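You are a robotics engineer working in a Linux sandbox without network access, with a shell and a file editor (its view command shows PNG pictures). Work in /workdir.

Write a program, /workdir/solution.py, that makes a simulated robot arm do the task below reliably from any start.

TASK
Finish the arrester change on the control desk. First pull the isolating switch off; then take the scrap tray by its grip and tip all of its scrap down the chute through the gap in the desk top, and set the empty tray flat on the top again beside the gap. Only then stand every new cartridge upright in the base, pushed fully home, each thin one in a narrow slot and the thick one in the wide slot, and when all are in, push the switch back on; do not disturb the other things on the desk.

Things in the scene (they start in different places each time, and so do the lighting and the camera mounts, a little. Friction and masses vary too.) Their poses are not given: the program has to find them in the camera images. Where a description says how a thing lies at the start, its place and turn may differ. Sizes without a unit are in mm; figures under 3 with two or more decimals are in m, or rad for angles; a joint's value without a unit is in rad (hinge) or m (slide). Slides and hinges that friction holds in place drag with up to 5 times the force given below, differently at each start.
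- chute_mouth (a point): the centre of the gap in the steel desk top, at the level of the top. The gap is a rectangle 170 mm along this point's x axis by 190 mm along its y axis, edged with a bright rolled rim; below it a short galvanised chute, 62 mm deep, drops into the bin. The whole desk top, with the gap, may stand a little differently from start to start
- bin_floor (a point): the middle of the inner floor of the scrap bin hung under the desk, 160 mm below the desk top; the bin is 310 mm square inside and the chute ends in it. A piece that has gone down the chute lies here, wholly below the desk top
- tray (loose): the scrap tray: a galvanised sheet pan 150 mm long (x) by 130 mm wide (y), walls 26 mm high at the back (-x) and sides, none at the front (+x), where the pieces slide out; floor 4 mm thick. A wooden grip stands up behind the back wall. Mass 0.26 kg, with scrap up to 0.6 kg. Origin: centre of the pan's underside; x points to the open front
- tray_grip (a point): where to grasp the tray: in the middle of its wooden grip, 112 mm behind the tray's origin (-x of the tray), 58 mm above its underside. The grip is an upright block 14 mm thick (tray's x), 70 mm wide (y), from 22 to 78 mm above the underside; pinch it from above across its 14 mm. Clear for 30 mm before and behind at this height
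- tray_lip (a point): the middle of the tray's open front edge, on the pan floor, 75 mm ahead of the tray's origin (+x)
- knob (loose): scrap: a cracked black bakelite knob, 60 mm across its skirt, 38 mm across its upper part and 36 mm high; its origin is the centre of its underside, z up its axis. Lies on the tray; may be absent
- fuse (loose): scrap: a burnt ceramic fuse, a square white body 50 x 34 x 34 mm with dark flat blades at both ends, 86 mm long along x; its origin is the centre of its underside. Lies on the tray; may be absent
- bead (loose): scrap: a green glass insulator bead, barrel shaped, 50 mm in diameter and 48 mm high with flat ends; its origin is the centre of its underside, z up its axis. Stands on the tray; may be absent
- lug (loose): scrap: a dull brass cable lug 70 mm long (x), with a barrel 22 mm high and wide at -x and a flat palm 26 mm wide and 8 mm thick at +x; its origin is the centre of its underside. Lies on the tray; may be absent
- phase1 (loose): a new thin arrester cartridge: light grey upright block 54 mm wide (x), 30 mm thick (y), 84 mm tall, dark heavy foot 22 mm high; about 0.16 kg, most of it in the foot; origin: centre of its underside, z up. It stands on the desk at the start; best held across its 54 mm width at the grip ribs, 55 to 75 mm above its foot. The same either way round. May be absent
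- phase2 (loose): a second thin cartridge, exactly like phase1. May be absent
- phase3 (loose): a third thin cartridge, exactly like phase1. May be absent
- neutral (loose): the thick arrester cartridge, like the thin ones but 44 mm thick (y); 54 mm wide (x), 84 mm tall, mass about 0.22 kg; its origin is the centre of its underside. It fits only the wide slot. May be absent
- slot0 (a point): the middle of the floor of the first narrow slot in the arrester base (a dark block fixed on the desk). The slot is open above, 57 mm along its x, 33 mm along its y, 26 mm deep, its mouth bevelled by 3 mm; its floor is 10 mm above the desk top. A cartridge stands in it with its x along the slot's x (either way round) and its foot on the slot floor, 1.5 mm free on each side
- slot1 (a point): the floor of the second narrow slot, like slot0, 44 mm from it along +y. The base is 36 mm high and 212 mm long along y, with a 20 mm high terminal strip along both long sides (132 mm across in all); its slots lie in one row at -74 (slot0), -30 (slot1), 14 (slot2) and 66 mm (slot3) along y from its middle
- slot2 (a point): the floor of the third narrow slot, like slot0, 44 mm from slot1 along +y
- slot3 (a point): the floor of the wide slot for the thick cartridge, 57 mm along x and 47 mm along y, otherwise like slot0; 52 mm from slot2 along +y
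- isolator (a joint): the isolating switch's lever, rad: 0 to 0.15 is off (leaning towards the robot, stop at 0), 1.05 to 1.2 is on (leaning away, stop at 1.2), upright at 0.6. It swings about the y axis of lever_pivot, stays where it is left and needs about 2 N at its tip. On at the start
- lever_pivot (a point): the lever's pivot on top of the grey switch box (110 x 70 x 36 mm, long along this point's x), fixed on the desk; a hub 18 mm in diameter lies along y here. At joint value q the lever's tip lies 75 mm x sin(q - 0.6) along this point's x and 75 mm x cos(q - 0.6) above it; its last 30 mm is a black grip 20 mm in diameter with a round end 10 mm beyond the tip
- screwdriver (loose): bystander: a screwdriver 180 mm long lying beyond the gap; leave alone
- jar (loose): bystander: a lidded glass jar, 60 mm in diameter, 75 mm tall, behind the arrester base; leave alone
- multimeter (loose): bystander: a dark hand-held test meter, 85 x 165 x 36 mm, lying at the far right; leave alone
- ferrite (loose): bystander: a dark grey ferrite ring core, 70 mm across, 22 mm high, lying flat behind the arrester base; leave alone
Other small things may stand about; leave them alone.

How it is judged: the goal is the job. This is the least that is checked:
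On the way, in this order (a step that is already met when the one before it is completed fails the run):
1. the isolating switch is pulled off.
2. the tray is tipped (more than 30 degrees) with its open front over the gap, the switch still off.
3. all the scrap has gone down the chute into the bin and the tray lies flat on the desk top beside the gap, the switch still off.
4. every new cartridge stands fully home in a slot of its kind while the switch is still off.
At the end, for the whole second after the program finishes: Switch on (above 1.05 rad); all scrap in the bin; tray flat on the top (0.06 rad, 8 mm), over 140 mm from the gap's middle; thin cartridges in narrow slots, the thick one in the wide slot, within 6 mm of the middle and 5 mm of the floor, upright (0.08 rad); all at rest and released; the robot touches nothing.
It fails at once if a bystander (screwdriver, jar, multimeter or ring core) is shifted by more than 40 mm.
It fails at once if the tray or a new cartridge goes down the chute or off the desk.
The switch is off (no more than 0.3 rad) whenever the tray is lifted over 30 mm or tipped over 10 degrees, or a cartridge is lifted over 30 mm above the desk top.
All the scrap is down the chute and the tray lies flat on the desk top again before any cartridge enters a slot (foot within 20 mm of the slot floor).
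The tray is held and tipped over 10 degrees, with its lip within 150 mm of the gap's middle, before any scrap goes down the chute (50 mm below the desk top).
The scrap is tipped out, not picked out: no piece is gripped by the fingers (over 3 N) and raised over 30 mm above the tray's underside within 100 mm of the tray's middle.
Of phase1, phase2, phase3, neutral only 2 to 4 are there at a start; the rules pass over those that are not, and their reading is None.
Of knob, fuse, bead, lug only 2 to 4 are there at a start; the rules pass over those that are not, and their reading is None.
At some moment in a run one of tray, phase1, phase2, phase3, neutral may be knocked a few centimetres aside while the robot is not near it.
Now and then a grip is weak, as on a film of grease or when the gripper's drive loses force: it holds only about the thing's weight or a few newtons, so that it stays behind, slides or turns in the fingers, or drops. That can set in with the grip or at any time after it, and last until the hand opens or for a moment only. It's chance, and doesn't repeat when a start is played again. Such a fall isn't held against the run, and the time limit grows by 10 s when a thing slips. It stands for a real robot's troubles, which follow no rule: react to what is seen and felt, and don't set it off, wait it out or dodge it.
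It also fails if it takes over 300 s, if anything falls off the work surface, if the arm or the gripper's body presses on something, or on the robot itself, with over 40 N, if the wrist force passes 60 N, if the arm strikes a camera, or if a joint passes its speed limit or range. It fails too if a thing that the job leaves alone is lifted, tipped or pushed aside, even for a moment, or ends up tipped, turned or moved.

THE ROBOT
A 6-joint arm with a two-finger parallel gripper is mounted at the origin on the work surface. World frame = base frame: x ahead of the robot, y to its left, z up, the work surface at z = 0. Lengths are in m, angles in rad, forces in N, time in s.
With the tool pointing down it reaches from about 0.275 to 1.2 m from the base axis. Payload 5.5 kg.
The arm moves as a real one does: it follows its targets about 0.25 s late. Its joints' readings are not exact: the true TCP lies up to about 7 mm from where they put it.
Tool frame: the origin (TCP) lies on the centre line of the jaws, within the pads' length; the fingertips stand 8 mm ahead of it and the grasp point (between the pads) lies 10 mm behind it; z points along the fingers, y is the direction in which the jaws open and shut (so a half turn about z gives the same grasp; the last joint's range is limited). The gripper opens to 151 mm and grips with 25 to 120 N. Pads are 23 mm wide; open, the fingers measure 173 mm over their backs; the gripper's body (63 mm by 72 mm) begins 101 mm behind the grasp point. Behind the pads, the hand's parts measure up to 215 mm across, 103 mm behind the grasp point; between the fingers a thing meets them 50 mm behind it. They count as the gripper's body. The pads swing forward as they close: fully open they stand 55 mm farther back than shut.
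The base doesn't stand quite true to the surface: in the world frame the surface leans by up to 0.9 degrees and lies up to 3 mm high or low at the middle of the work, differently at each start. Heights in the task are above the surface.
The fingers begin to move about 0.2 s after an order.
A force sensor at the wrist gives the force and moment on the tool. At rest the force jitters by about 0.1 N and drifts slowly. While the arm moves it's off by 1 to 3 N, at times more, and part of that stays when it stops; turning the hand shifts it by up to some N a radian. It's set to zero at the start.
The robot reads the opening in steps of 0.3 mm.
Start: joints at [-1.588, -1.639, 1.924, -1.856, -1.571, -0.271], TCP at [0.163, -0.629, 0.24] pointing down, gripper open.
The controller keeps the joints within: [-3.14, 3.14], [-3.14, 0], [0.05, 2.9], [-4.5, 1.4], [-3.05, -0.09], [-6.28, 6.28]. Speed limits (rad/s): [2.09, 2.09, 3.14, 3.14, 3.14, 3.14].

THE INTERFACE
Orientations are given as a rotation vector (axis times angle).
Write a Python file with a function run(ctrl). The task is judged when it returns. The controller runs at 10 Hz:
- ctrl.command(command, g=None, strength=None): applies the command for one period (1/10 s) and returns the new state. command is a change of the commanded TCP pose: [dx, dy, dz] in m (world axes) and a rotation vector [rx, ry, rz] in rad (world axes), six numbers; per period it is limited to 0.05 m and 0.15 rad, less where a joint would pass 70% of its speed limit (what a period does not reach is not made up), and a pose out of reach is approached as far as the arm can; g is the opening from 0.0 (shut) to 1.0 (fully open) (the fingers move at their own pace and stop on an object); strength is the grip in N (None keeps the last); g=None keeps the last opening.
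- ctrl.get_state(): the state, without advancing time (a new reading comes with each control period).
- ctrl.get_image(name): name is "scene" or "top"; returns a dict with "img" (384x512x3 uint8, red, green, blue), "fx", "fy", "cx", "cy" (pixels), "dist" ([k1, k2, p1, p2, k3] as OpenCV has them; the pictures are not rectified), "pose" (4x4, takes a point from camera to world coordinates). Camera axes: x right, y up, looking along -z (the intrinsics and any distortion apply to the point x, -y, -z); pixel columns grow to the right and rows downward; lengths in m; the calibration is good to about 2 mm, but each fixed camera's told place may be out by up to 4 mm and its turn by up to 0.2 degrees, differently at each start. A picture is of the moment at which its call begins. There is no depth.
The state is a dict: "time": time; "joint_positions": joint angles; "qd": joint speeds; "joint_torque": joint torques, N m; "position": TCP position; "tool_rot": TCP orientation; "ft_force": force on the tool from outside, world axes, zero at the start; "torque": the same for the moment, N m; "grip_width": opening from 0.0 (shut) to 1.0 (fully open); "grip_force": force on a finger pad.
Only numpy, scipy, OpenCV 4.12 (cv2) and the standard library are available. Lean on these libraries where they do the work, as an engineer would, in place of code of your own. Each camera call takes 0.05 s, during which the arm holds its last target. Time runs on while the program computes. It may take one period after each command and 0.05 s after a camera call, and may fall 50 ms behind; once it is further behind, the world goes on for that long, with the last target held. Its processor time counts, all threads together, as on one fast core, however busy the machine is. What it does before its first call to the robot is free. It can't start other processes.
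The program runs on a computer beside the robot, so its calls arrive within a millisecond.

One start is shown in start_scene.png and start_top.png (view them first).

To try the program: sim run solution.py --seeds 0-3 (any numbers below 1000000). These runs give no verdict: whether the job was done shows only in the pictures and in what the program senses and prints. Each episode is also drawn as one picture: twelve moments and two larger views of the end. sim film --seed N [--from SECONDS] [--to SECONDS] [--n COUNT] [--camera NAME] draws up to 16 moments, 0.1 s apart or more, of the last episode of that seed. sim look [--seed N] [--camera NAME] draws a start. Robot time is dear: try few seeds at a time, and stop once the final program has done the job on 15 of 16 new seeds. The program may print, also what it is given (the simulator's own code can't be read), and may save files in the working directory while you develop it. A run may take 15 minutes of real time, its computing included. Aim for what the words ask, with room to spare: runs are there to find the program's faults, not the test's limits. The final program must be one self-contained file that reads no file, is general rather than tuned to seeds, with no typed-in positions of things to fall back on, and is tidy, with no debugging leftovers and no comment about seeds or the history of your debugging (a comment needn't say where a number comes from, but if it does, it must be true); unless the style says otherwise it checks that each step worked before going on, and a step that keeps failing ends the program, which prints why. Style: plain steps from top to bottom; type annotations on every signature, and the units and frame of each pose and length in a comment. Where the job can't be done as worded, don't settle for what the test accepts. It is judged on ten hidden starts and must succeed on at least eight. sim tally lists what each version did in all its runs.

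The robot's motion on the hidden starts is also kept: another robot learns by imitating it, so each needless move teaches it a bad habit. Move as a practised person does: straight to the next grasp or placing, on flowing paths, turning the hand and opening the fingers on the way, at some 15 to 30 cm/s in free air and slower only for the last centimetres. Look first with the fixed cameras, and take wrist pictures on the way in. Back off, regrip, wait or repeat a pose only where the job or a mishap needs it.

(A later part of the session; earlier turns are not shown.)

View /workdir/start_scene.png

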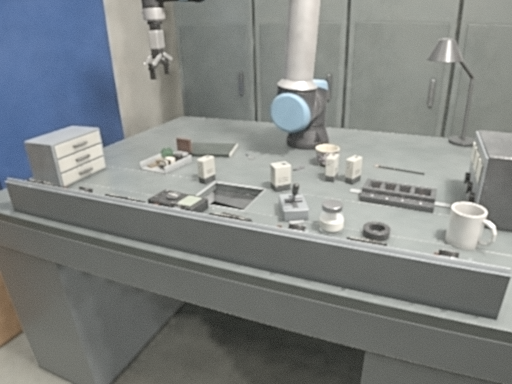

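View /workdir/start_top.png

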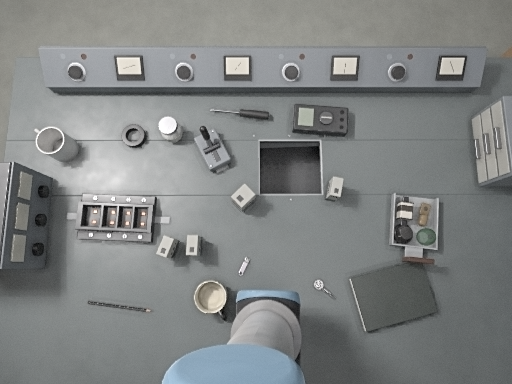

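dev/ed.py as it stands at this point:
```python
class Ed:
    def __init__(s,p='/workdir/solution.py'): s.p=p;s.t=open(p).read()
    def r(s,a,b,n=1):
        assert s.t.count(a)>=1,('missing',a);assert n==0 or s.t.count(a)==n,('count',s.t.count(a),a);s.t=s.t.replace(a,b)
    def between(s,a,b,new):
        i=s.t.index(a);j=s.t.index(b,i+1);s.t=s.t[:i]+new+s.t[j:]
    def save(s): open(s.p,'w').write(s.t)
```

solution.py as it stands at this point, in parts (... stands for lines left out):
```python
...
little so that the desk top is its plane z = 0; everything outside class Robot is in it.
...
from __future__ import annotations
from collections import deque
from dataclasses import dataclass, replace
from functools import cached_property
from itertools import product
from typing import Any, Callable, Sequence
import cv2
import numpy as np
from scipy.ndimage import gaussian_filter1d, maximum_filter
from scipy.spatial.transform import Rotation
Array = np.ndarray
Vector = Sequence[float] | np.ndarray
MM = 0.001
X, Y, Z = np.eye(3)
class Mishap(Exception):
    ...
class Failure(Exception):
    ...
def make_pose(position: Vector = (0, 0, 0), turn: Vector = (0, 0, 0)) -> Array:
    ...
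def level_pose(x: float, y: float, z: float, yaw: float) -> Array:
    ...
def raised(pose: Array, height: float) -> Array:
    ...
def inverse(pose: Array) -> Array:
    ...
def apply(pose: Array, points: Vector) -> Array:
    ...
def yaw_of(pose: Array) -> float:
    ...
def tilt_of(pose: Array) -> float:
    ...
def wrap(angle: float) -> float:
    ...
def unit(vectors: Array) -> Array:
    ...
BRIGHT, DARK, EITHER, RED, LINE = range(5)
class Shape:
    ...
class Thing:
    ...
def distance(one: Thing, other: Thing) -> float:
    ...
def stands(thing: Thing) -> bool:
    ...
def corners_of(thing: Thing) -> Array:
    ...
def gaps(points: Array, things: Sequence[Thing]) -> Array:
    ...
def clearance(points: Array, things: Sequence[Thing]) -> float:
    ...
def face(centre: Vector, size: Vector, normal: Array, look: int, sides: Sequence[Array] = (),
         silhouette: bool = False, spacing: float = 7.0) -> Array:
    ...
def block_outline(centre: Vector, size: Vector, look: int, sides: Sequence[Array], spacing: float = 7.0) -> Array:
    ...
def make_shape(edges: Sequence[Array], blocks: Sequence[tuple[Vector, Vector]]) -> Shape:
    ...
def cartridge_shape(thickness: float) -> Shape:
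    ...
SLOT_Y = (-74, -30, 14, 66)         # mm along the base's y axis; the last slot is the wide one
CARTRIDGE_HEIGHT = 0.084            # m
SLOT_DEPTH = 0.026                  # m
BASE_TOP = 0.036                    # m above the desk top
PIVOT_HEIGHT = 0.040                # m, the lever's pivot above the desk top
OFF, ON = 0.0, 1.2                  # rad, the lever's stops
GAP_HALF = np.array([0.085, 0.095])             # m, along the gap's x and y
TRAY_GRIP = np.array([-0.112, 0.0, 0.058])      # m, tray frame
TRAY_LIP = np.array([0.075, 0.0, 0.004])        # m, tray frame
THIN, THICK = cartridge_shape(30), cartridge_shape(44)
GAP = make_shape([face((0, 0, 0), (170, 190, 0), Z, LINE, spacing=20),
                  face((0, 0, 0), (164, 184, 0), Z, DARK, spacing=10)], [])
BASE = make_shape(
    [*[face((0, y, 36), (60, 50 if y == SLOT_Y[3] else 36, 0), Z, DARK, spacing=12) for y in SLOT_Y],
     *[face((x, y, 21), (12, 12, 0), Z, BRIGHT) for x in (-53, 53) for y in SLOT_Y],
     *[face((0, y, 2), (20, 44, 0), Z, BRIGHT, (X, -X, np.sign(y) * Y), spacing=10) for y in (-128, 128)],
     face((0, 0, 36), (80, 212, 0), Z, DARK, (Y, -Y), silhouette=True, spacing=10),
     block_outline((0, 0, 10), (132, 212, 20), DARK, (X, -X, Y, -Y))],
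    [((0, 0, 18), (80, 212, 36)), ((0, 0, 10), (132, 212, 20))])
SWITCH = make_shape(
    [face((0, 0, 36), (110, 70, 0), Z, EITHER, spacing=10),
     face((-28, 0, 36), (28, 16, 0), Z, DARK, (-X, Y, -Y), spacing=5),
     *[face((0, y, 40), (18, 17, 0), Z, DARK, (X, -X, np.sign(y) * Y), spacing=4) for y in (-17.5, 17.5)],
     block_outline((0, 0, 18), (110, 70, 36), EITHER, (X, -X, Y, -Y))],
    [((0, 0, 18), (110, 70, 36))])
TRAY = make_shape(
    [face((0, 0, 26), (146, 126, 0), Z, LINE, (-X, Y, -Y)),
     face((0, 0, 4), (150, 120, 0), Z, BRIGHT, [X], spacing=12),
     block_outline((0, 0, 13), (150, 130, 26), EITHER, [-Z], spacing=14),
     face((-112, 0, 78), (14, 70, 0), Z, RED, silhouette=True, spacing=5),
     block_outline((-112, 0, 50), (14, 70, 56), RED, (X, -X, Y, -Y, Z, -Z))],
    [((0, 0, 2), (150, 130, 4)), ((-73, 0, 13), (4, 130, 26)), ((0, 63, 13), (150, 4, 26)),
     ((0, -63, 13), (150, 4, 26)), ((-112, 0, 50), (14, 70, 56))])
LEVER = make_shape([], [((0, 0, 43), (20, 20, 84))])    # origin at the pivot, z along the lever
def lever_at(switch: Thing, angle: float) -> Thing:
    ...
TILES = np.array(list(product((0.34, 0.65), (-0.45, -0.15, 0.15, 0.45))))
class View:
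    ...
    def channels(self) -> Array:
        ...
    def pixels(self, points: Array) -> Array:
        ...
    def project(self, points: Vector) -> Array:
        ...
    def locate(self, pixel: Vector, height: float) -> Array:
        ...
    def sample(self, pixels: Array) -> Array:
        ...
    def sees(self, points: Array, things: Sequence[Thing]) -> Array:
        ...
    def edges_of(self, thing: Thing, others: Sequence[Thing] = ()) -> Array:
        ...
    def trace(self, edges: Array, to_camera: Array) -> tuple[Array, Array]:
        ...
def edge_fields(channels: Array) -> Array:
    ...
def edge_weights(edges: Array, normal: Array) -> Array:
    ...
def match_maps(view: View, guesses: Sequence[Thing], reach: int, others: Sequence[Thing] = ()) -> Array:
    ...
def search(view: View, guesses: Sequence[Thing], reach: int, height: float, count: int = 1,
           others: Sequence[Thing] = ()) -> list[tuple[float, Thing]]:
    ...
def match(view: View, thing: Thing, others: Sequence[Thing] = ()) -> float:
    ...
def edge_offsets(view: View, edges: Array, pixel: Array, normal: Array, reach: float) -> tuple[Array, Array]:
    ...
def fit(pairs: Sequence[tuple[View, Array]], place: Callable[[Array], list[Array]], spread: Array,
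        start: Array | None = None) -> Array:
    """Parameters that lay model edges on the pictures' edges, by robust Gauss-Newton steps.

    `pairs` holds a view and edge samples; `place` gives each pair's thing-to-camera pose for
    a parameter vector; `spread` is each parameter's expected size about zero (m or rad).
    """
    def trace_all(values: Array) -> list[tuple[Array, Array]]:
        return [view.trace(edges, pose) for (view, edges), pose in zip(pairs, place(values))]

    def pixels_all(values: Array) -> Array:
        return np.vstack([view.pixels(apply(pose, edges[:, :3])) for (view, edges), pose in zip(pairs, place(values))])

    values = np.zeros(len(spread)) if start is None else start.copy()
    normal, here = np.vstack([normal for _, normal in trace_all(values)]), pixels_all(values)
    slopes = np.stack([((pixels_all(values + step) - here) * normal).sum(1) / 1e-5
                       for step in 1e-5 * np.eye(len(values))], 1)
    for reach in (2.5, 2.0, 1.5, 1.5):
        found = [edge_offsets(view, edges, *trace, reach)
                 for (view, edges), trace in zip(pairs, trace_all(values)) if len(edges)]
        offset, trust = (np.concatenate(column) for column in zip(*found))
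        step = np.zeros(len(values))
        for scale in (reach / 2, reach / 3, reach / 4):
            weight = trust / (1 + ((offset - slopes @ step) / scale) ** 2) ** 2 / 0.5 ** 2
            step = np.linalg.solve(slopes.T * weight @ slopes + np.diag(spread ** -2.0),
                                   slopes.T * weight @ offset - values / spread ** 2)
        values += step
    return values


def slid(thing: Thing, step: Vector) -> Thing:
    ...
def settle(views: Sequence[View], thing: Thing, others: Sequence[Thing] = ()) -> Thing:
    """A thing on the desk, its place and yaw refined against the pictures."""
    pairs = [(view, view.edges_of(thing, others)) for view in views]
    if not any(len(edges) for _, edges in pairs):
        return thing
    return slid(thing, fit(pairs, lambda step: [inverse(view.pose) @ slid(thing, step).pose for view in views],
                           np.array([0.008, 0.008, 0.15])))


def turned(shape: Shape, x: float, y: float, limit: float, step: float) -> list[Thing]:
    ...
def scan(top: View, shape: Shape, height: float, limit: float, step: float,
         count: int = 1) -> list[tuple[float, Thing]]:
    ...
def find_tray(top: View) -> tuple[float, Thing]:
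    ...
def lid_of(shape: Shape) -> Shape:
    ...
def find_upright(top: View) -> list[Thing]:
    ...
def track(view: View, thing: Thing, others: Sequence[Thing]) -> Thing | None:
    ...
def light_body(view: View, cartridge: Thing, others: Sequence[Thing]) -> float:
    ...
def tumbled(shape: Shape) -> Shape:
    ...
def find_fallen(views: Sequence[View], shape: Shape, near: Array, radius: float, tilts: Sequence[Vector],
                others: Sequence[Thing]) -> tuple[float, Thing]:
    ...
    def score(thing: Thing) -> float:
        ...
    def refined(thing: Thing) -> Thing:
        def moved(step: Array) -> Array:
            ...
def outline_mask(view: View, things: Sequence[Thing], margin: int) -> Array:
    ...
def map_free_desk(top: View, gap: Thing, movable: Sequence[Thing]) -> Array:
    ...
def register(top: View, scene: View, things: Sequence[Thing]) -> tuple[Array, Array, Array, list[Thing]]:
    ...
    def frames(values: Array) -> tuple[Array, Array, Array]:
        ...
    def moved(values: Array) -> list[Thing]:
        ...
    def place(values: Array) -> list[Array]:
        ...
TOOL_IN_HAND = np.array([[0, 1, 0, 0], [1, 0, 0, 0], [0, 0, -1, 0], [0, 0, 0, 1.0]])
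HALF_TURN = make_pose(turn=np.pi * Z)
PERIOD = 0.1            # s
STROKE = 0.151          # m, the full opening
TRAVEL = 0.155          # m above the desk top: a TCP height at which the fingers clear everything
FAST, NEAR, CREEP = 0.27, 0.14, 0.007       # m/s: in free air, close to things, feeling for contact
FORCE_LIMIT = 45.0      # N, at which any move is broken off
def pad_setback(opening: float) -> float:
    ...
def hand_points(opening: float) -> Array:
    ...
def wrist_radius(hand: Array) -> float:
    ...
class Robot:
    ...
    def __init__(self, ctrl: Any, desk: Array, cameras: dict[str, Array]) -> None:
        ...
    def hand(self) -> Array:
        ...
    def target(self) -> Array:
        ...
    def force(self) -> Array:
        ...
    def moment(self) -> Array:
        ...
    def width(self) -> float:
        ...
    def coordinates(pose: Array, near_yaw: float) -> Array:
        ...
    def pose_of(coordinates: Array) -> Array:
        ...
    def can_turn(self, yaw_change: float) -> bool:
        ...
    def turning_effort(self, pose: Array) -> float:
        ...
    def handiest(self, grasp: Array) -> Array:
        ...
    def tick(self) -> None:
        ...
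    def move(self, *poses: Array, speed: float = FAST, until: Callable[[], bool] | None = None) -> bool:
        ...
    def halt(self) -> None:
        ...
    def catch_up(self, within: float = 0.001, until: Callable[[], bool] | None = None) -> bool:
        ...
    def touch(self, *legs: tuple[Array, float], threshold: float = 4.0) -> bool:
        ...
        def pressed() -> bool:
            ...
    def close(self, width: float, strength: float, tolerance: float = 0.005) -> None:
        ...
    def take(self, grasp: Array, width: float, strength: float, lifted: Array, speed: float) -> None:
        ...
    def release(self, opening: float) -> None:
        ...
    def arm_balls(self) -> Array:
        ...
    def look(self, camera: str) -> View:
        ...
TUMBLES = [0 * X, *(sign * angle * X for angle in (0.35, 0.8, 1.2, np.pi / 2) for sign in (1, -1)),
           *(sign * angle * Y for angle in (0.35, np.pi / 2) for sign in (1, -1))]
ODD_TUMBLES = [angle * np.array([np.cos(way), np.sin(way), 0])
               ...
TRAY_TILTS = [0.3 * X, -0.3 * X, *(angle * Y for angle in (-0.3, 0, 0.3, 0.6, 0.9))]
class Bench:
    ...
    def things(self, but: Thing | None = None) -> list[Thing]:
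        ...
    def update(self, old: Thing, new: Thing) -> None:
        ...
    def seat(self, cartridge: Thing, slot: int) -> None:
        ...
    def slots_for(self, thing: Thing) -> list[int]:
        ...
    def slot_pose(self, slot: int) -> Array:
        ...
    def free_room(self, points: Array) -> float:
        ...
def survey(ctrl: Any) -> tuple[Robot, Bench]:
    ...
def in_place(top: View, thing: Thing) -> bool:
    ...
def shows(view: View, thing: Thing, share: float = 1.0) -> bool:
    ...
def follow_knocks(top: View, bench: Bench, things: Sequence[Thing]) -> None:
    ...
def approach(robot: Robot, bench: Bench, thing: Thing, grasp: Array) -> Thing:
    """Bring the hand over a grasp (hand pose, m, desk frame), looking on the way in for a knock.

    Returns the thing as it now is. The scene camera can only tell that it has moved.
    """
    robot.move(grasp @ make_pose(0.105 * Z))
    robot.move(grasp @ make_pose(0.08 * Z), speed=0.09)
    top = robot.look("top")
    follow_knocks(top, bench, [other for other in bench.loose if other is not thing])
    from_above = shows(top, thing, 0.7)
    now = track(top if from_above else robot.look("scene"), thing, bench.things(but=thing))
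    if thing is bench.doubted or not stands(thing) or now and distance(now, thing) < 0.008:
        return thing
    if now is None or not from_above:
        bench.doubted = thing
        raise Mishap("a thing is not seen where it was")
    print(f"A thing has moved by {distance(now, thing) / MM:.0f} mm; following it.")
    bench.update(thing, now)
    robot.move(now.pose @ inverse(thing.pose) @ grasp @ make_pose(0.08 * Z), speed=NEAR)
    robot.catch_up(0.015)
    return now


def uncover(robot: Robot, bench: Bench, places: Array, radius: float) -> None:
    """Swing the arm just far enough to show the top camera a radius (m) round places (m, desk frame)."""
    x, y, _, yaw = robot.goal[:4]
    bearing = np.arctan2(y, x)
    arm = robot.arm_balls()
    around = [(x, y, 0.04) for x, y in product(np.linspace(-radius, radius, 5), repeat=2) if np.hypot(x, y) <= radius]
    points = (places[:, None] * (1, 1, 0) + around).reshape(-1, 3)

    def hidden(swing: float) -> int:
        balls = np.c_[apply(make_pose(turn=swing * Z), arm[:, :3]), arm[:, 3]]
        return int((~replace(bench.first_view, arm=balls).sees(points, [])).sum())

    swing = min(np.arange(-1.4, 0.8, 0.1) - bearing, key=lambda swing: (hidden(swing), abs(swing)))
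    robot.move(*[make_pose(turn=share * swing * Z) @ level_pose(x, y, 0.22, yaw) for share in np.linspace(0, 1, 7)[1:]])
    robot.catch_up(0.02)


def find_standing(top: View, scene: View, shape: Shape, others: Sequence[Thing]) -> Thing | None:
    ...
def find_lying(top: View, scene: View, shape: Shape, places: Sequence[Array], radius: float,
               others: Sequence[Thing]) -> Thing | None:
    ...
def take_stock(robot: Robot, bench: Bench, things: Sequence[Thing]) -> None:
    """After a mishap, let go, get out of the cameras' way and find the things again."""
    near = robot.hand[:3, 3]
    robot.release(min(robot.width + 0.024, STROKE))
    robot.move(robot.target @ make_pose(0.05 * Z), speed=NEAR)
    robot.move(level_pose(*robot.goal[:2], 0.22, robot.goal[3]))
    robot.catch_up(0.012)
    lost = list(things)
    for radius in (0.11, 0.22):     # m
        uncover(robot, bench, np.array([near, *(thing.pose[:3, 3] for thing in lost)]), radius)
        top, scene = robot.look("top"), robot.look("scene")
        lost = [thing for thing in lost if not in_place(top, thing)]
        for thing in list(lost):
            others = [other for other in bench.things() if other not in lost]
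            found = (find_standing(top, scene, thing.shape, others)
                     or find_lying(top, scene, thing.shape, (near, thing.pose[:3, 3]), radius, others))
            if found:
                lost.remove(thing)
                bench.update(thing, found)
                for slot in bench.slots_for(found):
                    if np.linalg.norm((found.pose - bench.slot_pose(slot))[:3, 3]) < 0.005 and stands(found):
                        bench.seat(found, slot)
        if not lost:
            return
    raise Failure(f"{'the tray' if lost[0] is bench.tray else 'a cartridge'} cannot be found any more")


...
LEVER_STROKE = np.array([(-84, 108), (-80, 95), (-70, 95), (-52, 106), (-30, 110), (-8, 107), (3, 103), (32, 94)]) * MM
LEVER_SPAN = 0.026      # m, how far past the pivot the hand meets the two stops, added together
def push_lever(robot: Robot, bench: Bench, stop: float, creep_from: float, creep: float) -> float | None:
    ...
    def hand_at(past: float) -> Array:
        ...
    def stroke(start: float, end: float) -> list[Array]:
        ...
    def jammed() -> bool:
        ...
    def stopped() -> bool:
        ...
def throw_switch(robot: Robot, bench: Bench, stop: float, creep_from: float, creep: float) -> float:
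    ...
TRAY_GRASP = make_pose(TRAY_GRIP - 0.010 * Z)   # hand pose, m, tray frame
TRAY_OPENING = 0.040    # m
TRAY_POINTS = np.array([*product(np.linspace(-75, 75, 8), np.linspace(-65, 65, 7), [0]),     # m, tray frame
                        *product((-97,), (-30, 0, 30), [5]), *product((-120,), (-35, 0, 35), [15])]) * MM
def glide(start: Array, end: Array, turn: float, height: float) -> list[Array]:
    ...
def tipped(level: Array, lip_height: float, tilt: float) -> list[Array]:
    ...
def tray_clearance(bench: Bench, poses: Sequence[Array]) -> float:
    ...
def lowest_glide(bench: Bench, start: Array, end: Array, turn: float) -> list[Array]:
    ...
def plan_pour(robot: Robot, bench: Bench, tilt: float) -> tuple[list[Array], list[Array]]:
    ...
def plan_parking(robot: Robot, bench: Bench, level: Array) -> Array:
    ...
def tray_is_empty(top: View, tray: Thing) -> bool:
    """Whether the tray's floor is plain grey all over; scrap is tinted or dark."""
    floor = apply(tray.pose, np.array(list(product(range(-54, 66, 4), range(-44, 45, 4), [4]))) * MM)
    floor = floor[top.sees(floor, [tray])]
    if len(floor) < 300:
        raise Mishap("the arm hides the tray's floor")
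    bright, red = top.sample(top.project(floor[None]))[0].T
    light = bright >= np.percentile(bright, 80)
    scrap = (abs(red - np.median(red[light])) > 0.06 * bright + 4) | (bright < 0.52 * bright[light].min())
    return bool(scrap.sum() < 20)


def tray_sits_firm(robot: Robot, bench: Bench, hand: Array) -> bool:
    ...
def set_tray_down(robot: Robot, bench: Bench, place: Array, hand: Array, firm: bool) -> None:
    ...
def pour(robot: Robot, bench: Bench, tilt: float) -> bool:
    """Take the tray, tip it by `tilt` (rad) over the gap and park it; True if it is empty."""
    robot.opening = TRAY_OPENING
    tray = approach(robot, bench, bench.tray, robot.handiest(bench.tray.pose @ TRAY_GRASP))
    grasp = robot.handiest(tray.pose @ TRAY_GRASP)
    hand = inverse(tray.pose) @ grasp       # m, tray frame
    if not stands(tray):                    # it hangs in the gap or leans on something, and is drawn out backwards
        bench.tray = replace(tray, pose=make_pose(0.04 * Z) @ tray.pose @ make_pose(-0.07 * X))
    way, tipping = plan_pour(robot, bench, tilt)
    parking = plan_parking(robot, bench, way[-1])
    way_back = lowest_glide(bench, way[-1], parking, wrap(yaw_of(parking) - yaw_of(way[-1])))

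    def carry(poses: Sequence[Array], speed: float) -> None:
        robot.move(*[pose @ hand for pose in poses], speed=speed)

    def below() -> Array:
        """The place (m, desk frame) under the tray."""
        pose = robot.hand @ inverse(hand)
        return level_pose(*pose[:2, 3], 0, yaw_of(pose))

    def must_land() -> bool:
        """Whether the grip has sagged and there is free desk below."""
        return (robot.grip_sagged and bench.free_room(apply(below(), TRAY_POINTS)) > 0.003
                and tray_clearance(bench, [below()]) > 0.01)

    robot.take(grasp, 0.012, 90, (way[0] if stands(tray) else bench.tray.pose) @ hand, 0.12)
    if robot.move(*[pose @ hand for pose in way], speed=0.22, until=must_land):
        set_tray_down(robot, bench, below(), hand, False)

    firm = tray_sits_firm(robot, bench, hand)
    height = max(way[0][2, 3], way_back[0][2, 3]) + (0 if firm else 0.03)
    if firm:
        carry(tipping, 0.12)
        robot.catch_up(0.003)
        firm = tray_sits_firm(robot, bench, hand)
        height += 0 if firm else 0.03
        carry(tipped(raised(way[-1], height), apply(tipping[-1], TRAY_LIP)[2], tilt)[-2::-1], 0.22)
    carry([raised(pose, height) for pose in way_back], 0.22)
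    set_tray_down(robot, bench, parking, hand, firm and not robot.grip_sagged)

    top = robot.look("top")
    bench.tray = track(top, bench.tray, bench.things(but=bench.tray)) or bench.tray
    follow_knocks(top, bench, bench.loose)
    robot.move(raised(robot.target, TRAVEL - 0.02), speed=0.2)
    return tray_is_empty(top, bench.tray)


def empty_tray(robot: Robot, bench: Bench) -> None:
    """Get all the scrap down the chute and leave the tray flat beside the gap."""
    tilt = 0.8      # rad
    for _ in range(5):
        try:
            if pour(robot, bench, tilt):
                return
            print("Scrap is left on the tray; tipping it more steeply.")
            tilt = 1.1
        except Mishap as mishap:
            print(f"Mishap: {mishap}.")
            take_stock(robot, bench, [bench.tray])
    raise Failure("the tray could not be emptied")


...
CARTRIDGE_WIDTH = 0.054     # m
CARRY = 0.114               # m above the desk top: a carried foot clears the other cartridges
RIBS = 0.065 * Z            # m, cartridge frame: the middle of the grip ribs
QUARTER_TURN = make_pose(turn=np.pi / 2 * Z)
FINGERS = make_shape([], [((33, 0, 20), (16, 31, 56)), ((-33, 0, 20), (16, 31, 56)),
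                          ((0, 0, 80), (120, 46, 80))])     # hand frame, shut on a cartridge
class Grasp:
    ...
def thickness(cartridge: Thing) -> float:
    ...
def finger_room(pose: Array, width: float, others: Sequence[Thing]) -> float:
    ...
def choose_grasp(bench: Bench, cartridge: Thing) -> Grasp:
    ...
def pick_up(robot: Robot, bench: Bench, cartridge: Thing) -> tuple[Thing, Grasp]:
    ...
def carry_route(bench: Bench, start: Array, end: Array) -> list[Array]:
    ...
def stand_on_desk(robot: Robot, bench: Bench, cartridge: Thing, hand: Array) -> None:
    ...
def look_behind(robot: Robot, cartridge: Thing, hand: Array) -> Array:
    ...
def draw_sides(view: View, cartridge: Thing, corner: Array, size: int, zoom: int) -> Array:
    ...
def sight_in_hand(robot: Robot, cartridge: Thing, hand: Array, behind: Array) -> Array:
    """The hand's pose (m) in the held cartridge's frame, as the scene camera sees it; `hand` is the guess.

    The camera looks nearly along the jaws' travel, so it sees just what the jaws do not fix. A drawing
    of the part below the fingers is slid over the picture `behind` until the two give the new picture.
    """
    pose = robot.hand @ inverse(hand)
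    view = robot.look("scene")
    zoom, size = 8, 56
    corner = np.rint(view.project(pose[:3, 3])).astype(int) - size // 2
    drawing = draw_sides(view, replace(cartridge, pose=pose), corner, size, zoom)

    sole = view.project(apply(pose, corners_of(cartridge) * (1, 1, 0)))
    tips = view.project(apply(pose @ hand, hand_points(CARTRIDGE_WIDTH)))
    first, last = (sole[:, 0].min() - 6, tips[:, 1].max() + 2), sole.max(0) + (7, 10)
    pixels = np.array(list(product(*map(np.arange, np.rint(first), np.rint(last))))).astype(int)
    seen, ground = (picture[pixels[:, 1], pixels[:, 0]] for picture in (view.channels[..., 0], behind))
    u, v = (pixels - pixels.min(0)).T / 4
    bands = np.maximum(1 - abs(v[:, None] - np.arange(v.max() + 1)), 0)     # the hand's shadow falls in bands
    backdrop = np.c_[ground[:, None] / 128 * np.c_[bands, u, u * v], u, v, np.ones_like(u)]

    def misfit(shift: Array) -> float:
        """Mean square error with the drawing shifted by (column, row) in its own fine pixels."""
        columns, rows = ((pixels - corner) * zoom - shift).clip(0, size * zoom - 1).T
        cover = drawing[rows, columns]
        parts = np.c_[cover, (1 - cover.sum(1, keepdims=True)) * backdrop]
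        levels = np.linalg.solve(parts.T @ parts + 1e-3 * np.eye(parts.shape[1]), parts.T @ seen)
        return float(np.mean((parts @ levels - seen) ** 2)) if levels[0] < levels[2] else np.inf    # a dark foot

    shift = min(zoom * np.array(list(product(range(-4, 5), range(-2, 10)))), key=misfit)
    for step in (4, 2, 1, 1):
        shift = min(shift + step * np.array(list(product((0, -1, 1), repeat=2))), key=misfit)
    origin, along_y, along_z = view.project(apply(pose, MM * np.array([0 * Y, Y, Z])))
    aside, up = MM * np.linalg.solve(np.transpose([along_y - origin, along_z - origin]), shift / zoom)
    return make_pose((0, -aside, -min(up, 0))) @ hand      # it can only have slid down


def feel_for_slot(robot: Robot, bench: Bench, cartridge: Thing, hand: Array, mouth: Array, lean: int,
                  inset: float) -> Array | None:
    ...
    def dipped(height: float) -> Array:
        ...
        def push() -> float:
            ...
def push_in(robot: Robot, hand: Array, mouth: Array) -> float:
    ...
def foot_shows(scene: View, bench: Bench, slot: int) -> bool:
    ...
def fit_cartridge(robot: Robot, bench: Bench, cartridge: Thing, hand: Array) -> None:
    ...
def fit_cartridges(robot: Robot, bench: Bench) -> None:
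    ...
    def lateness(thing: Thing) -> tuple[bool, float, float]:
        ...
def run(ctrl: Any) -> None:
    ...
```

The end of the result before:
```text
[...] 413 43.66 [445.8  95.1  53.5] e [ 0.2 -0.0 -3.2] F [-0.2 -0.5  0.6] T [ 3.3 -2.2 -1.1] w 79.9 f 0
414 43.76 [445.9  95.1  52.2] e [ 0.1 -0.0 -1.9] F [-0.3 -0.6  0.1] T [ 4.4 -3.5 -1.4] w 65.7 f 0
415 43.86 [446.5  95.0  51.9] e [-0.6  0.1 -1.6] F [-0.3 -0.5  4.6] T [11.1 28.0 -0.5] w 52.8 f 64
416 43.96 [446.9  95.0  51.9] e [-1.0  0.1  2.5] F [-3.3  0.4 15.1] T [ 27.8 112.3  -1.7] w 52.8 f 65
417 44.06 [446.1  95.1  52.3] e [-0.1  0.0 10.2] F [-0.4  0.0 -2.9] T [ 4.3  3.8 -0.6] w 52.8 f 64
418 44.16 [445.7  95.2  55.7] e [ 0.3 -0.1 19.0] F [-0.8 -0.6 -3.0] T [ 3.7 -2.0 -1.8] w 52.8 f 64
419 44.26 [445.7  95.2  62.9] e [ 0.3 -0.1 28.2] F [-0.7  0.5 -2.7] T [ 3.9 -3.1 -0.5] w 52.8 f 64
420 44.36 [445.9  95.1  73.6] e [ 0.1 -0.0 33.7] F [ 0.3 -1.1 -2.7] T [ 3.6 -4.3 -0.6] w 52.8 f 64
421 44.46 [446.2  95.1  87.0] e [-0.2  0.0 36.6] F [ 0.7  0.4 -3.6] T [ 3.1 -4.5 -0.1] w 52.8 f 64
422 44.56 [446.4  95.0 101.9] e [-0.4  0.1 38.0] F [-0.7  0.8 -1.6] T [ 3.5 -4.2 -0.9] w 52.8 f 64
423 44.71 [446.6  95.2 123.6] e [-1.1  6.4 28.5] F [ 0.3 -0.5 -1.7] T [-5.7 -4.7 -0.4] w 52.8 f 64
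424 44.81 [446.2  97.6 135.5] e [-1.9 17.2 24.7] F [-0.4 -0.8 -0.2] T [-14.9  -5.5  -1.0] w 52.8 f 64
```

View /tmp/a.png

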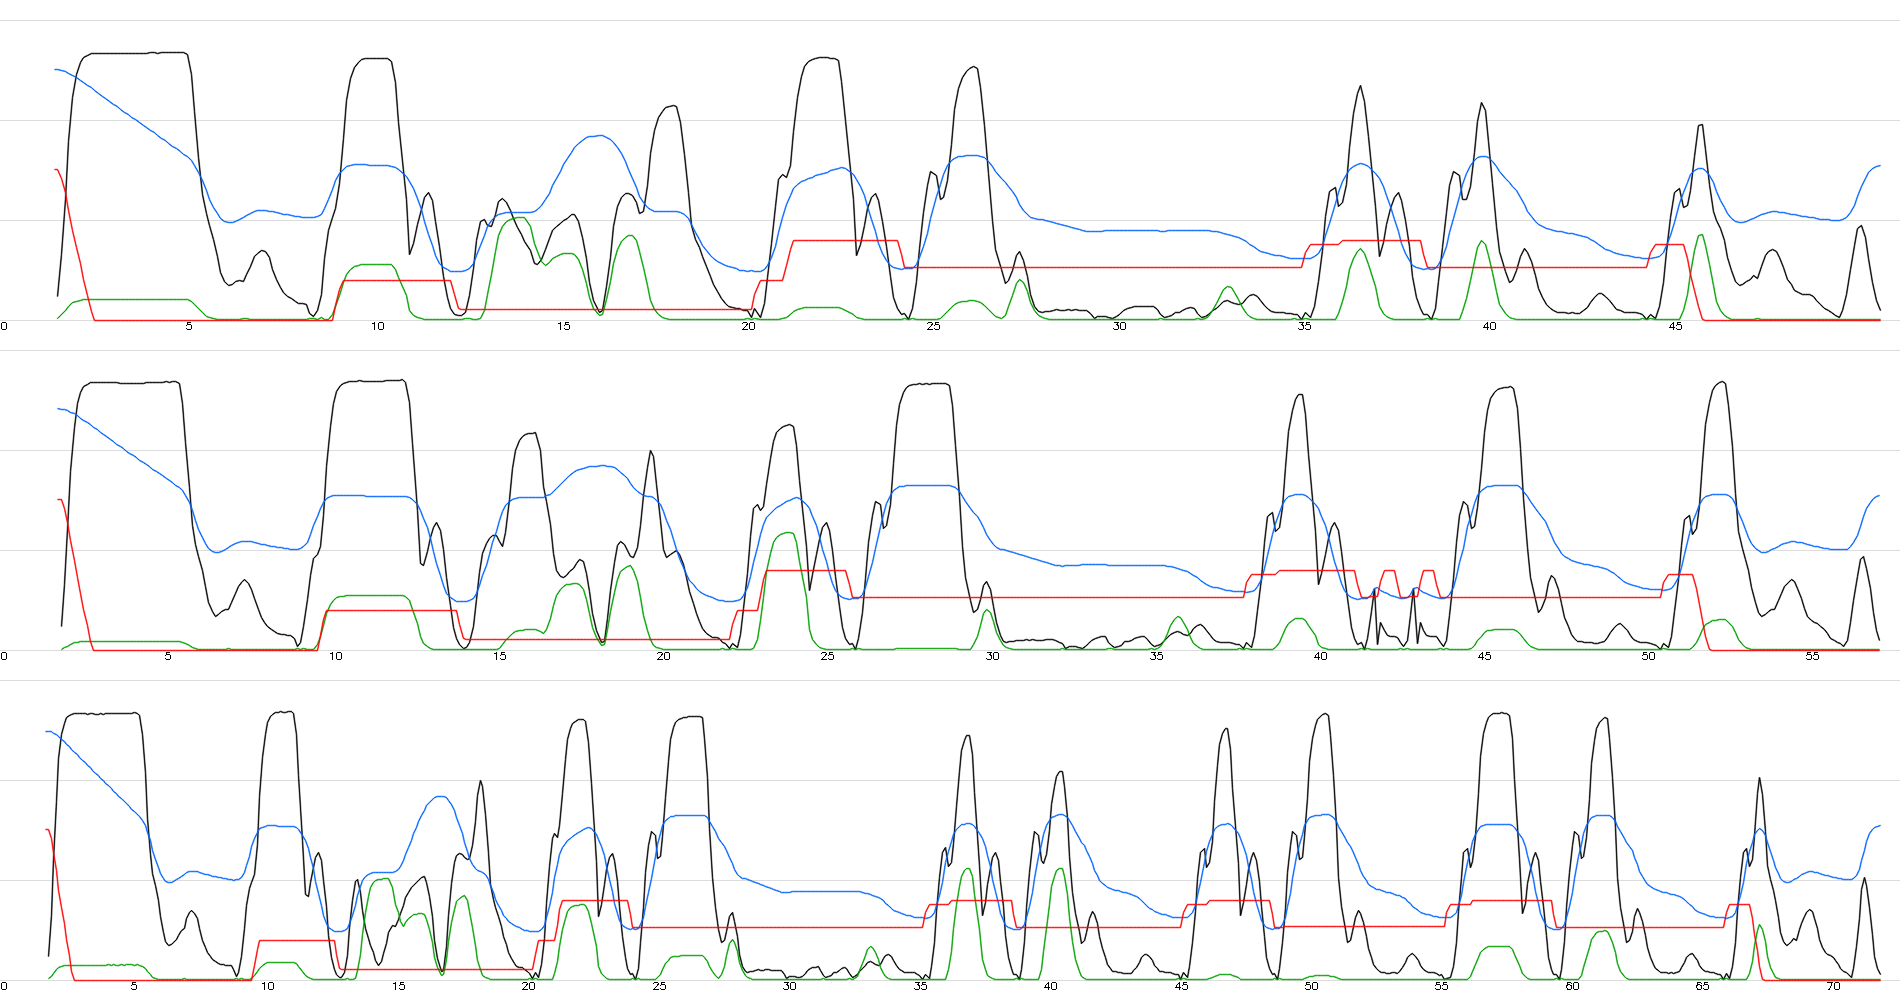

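```bash
cd /workdir && python3 - <<'E'
import sys; sys.path.insert(0,'dev')
from ed import Ed
e=Ed()
e.r('''    values = np.zeros(len(spread)) if start is None else start.copy()
''','''    values = np.zeros(len(spread)) if start is None else start.copy()
    if not any(len(edges) for _, edges in pairs):
        return values
''')
e.r('''    if not any(len(edges) for _, edges in pairs):
        return thing
''','')
e.r("shift = min(zoom * np.array(list(product(range(-4, 5), range(-2, 10)))), key=misfit)","shift = min(zoom * np.array([(0, 0), *product(range(-4, 5), range(-2, 10))]), key=misfit)")
e.between('    from_above = shows','def uncover','''    if thing is bench.doubted or not stands(thing):
        return thing
    if shows(top, thing, 0.7):
        now = track(top, thing, bench.things(but=thing))
    else:
        now = track(robot.look("scene"), thing, bench.things(but=thing))
        now = thing if now and distance(now, thing) < 0.008 else None
    if now is None:
        bench.doubted = thing
        raise Mishap("a thing is not seen where it was")
    if now is not thing:
        print(f"A thing has moved by {distance(now, thing) / MM:.0f} mm; following it.")
        bench.update(thing, now)
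        robot.move(now.pose @ inverse(thing.pose) @ grasp @ make_pose(0.08 * Z), speed=NEAR)
        robot.catch_up(0.015)
    return now


''')
e.r('''    """Swing the arm just far enough to show the top camera a radius (m) round places (m, desk frame)."""
    x, y, _, yaw = robot.goal[:4]
    bearing = np.arctan2(y, x)
''','''    """Rise and swing the arm just far enough to show the top camera a radius (m) round places (m, desk frame)."""
    x, y, _, yaw = robot.goal[:4]
    aloft = level_pose(x, y, 0.22, yaw)     # hand pose, m, desk frame
    robot.move(aloft)
    robot.catch_up(0.012)
''')
e.r("np.arange(-1.4, 0.8, 0.1) - bearing","np.arange(-1.4, 0.8, 0.1) - np.arctan2(y, x)")
e.r("@ level_pose(x, y, 0.22, yaw) for share","@ aloft for share")
e.r('''    robot.move(level_pose(*robot.goal[:2], 0.22, robot.goal[3]))
    robot.catch_up(0.012)
    lost''','''    lost''')
e.r('''    if len(floor) < 300:
        raise Mishap("the arm hides the tray's floor")
''','''    if len(floor) < 200:
        raise Mishap("the arm hides the tray's floor")
''')
e.r('''    parking = plan_parking(robot, bench, way[-1])
    way_back = lowest_glide(bench, way[-1], parking, wrap(yaw_of(parking) - yaw_of(way[-1])))

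    def carry(poses: Sequence[Array], speed: float) -> None:
        robot.move(*[pose @ hand for pose in poses], speed=speed)
''','''
    def carry(poses: Sequence[Array], speed: float, until: Callable[[], bool] | None = None) -> bool:
        """Lead the tray through poses (m, desk frame) at a speed (m/s); True if `until` stopped it."""
        return robot.move(*[pose @ hand for pose in poses], speed=speed, until=until)
''')
e.between('    if robot.move(*[pose @ hand for pose in way]','def empty_tray','''    if carry(way, 0.22, must_land):
        set_tray_down(robot, bench, below(), hand, False)

    was_firm = tray_sits_firm(robot, bench, hand)
    if was_firm:
        carry(tipping, 0.12)
        robot.catch_up(0.004)
    firm = was_firm and tray_sits_firm(robot, bench, hand)

    follow_knocks(robot.look("top"), bench, bench.loose)
    parking = plan_parking(robot, bench, way[-1])
    way_back = lowest_glide(bench, way[-1], parking, wrap(yaw_of(parking) - yaw_of(way[-1])))
    height = max(way[0][2, 3], way_back[0][2, 3]) + (0 if firm else 0.03)   # m above the desk top
    if was_firm:
        carry(tipped(raised(way[-1], height), apply(tipping[-1], TRAY_LIP)[2], tilt)[-2::-1], 0.22)
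    carry([raised(pose, height) for pose in way_back], 0.22)
    set_tray_down(robot, bench, parking, hand, firm and not robot.grip_sagged)

    top = robot.look("top")
    robot.move(raised(robot.target, TRAVEL - 0.02), speed=0.2)
    if not shows(top, bench.tray, 0.4):
        uncover(robot, bench, parking[None, :3, 3], 0.09)
        top = robot.look("top")
    bench.tray = track(top, bench.tray, bench.things(but=bench.tray)) or bench.tray
    follow_knocks(top, bench, bench.loose)
    return tray_is_empty(top, bench.tray)


''')
e.save()
E
sed -n 440,600p solution.py
```

```bash
cd /workdir && sed -n 600,1010p solution.py
```

```bash
cd /workdir && sed -n 1010,1290p solution.py
```

```bash
cd /workdir && sed -n '1290,$p' solution.py
```

```text
    found = []
    for x, y in TILES:
        found += search(top, turned(shape, x, y, limit, step), 62, height, count)
    return sorted(found, key=lambda entry: -entry[0])


def find_tray(top: View) -> tuple[float, Thing]:
    """The tray and its match: tried at every yaw about each patch that could be its wooden grip."""
    red = cv2.GaussianBlur(top.channels[..., 1], (0, 0), 1.0)
    _, _, stats, centres = cv2.connectedComponentsWithStats((red > np.median(red) + 25).astype(np.uint8))
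    found = [(0.0, Thing(TRAY, np.eye(4)))]
    for centre in centres[(stats[:, 4] > 25) & (stats[:, 4] < 900)]:
        grip = top.locate(centre, TRAY_GRIP[2])
        if 0.1 < grip[0] < 0.85 and abs(grip[1]) < 0.7:
            guesses = [Thing(TRAY, level_pose(*grip[:2], 0, yaw) @ make_pose(TRAY_GRIP[0] * -X))
                       for yaw in np.radians(np.arange(0, 360, 4))]
            found += search(top, guesses, 4, 0.04)
    return max(found, key=lambda entry: entry[0])


def lid_of(shape: Shape) -> Shape:
    """Only the edges of a cartridge's top face and window."""
    return replace(shape, edges=shape.edges[shape.edges[:, 8] == 1])


def find_upright(top: View) -> list[Thing]:
    """Every cartridge whose lid shows, taken to stand on the desk: an even face with a dark window."""
    found = [(score, replace(guess, shape=shape)) for shape in (THIN, THICK)
             for score, guess in scan(top, lid_of(shape), CARTRIDGE_HEIGHT, 174, 12, 4)]
    spots = np.array([[(12, 0, 84), *product((-20, -10, 0), (-9, 0, 9), [84])]]) * MM   # cartridge frame
    cartridges: list[Thing] = []
    for score, guess in sorted(found, key=lambda entry: -entry[0]):
        if score > 0.6 and all(distance(guess, other) > 0.028 for other in cartridges):
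            lid = settle([top], replace(guess, shape=lid_of(guess.shape)))
            window, *plain = top.sample(top.project(apply(lid.pose, spots)))[0, :, 0]
            if match(top, lid) > 0.73 and min(plain) > 0.75 * max(plain) and window < 0.75 * min(plain):
                cartridges.append(replace(guess, pose=lid.pose))
    return cartridges


def track(view: View, thing: Thing, others: Sequence[Thing]) -> Thing | None:
    """The thing itself if it is still in its place, its new self if it was knocked, None if it is lost."""
    guesses = [slid(thing, (0, 0, turn)) for turn in np.radians(np.arange(-45, 46, 9))]
    here = float(match_maps(view, [thing], 1, others).max())
    for score, guess in search(view, guesses, 24, thing.pose[2, 3] + 0.045, 4, others):
        if score > max(here + 0.1, 0.45) and all(distance(guess, other) > 0.03 for other in others):
            return settle([view], guess, others)
    return thing if here > 0.25 else None


def light_body(view: View, cartridge: Thing, others: Sequence[Thing]) -> float:
    """How far (0 to 1) the picture is even over each side of the cartridge's body, and darker over its foot."""
    x, y, _ = cartridge.shape.boxes[0, 1]
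    towards = unit(apply(inverse(cartridge.pose), view.pose[:3, 3]))
    good, total = 0.0, 1e-6
    for normal, across, out in ((np.sign(towards[0]) * X, y * Y, x), (np.sign(towards[1]) * Y, x * X, y)):
        points = apply(cartridge.pose, [out * normal + share * across + height * MM * Z
                                        for height in (7, 15, 29, 38, 68, 78) for share in (-0.7, 0, 0.7)])
        bright = view.sample(view.project(points[None]))[0, :, 0]
        ratio = bright / max(np.median(bright[6:]), 1)
        weight = view.sees(points, others) * (normal @ towards) ** 2 / out
        good += weight @ np.r_[ratio[:6] < 0.7, abs(ratio[6:] - 1) < 0.15]
        total += weight.sum()
    return good / total


def tumbled(shape: Shape) -> Shape:
    """The shape as it shows in any light and against any ground: each corner line may be light or dark."""
    edges = shape.edges.copy()
    edges[(edges[:, 9] == 1) & (edges[:, 10] == DARK) | (edges[:, 10] == BRIGHT), 10] = EITHER
    edges[(edges[:, 2] > 0.022) & (edges[:, 5] == 0) & (edges[:, 10] == EITHER), 9] = 0
    return replace(shape, edges=edges)


def find_fallen(views: Sequence[View], shape: Shape, near: Array, radius: float, tilts: Sequence[Vector],
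                others: Sequence[Thing]) -> tuple[float, Thing]:
    """The best match (1 is perfect) and pose of a thing lying within a radius (m) of `near` (m, desk frame).

    `tilts` are the rotation vectors (rad, own frame) away from upright that are worth a try.
    """
    model = tumbled(shape)
    middle = make_pose(shape.boxes.mean((0, 1)))

    def score(thing: Thing) -> float:
        scores = [match(view, thing, others) * (1 if shape is TRAY else 0.3 + 0.7 * light_body(view, thing, others))
                  for view in views]
        return float(np.sqrt(np.prod(np.maximum(scores, 0))))

    def refined(thing: Thing) -> Thing:
        def moved(step: Array) -> Array:
            return thing.pose @ middle @ make_pose(step[:3], step[3:]) @ inverse(middle)
        step = fit([(view, view.edges_of(thing, others)) for view in views],
                   lambda step: [inverse(view.pose) @ moved(step) for view in views], np.repeat([0.008, 0.15], 3))
        return replace(thing, pose=moved(step))

    centre = np.array([*near[:2], 0.05])
    across = np.arange(-radius, radius, 0.003)
    shifts = np.stack(np.meshgrid(across, across, np.arange(-0.046, 0.04, 0.004)), -1).reshape(-1, 3)
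    shifts = shifts[gaps(centre + shifts, others) > 0.008]
    pixels = [np.rint(view.project(centre + shifts) - view.project(centre)).astype(int) for view in views]
    rough = []
    for tilt in tilts:
        guesses = [Thing(model, level_pose(*centre, yaw) @ make_pose(turn=tilt) @ inverse(middle))
                   for yaw in np.radians(np.arange(0, 360, 10))]
        both = np.ones((len(guesses), len(shifts)), np.float32)
        for view, pixel in zip(views, pixels):
            reach = abs(pixel).max()
            both *= np.maximum(match_maps(view, guesses, reach), 0)[:, pixel[:, 1] + reach, pixel[:, 0] + reach]
        for best in np.argsort(-both.max(1))[:5]:
            rough.append(replace(guesses[best], pose=make_pose(shifts[both[best].argmax()]) @ guesses[best].pose))
    found = max(map(refined, map(refined, sorted(rough, key=score)[-10:])), key=score)
    return score(found), replace(found, shape=shape)


def outline_mask(view: View, things: Sequence[Thing], margin: int) -> Array:
    """The pixels that the things cover, grown by a margin in pixels."""
    mask = np.zeros(view.channels.shape[:2], np.uint8)
    for thing in things:
        hull = cv2.convexHull(np.rint(view.project(apply(thing.pose, corners_of(thing)))).astype(np.int32))
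        cv2.fillConvexPoly(mask, hull, 1)
    return cv2.dilate(mask, np.ones((2 * margin + 1,) * 2, np.uint8)) > 0


def map_free_desk(top: View, gap: Thing, movable: Sequence[Thing]) -> Array:
    """For each pixel of the top picture, how many pixels it is to the nearest thing that is not `movable`."""
    bright = cv2.GaussianBlur(np.log(top.channels[..., 0] + 25), (0, 0), 1.0)
    slope = np.hypot(cv2.Sobel(bright, -1, 1, 0, scale=1 / 8), cv2.Sobel(bright, -1, 0, 1, scale=1 / 8))
    busy = ((slope > 0.03) & ~outline_mask(top, movable, 5)).astype(np.uint8)
    for side in (-1, 1):    # the seams of the desk top run on from the gap's sides
        ends = top.project(apply(gap.pose, [(side * GAP_HALF[0], y, 0) for y in (-0.7, 0.7)]))
        cv2.line(busy, *np.rint(ends).astype(int).tolist(), 0, 5)
    _, labels, stats, _ = cv2.connectedComponentsWithStats(busy)
    busy[stats[labels, 4] < 15] = 0
    return cv2.distanceTransform(1 - busy, cv2.DIST_L2, 3)


def register(top: View, scene: View, things: Sequence[Thing]) -> tuple[Array, Array, Array, list[Thing]]:
    """Fit the desk's lean, both cameras' errors and the things' places to both pictures at once.

    Takes views posed in the world frame. Returns the desk's pose in the world frame, the top
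    and scene cameras' poses in the desk frame, and the things in the desk frame (m).
    """
    def frames(values: Array) -> tuple[Array, Array, Array]:
        middle = make_pose(things[0].pose[:3, 3])
        desk = middle @ make_pose(values[0] * Z, (*values[1:3], 0)) @ inverse(middle)
        return desk, *(inverse(desk) @ view.pose @ make_pose(error[:3], error[3:])
                       for view, error in zip((top, scene), values[3:15].reshape(2, 6)))

    def moved(values: Array) -> list[Thing]:
        return [slid(thing, step) for thing, step in zip(things, values[15:].reshape(-1, 3))]

    def place(values: Array) -> list[Array]:
        poses = [thing.pose for thing in moved(values)]
        return [camera @ pose for camera in map(inverse, frames(values)[1:]) for pose in poses]

    spread = np.array([0.003, 0.007, 0.007, *([0.002] * 3 + [0.0017] * 3) * 2, *[0.01, 0.01, 0.1] * len(things)])
    reach = 7   # pixels by which the scene picture may be off at first
    overall = sum(match_maps(scene, [thing], reach, things)[0] for thing in things)
    row, column = np.subtract(np.unravel_index(overall.argmax(), overall.shape), reach)
    start = np.zeros(len(spread))
    start[12:14] = row / scene.shot["fy"], column / scene.shot["fx"]
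```

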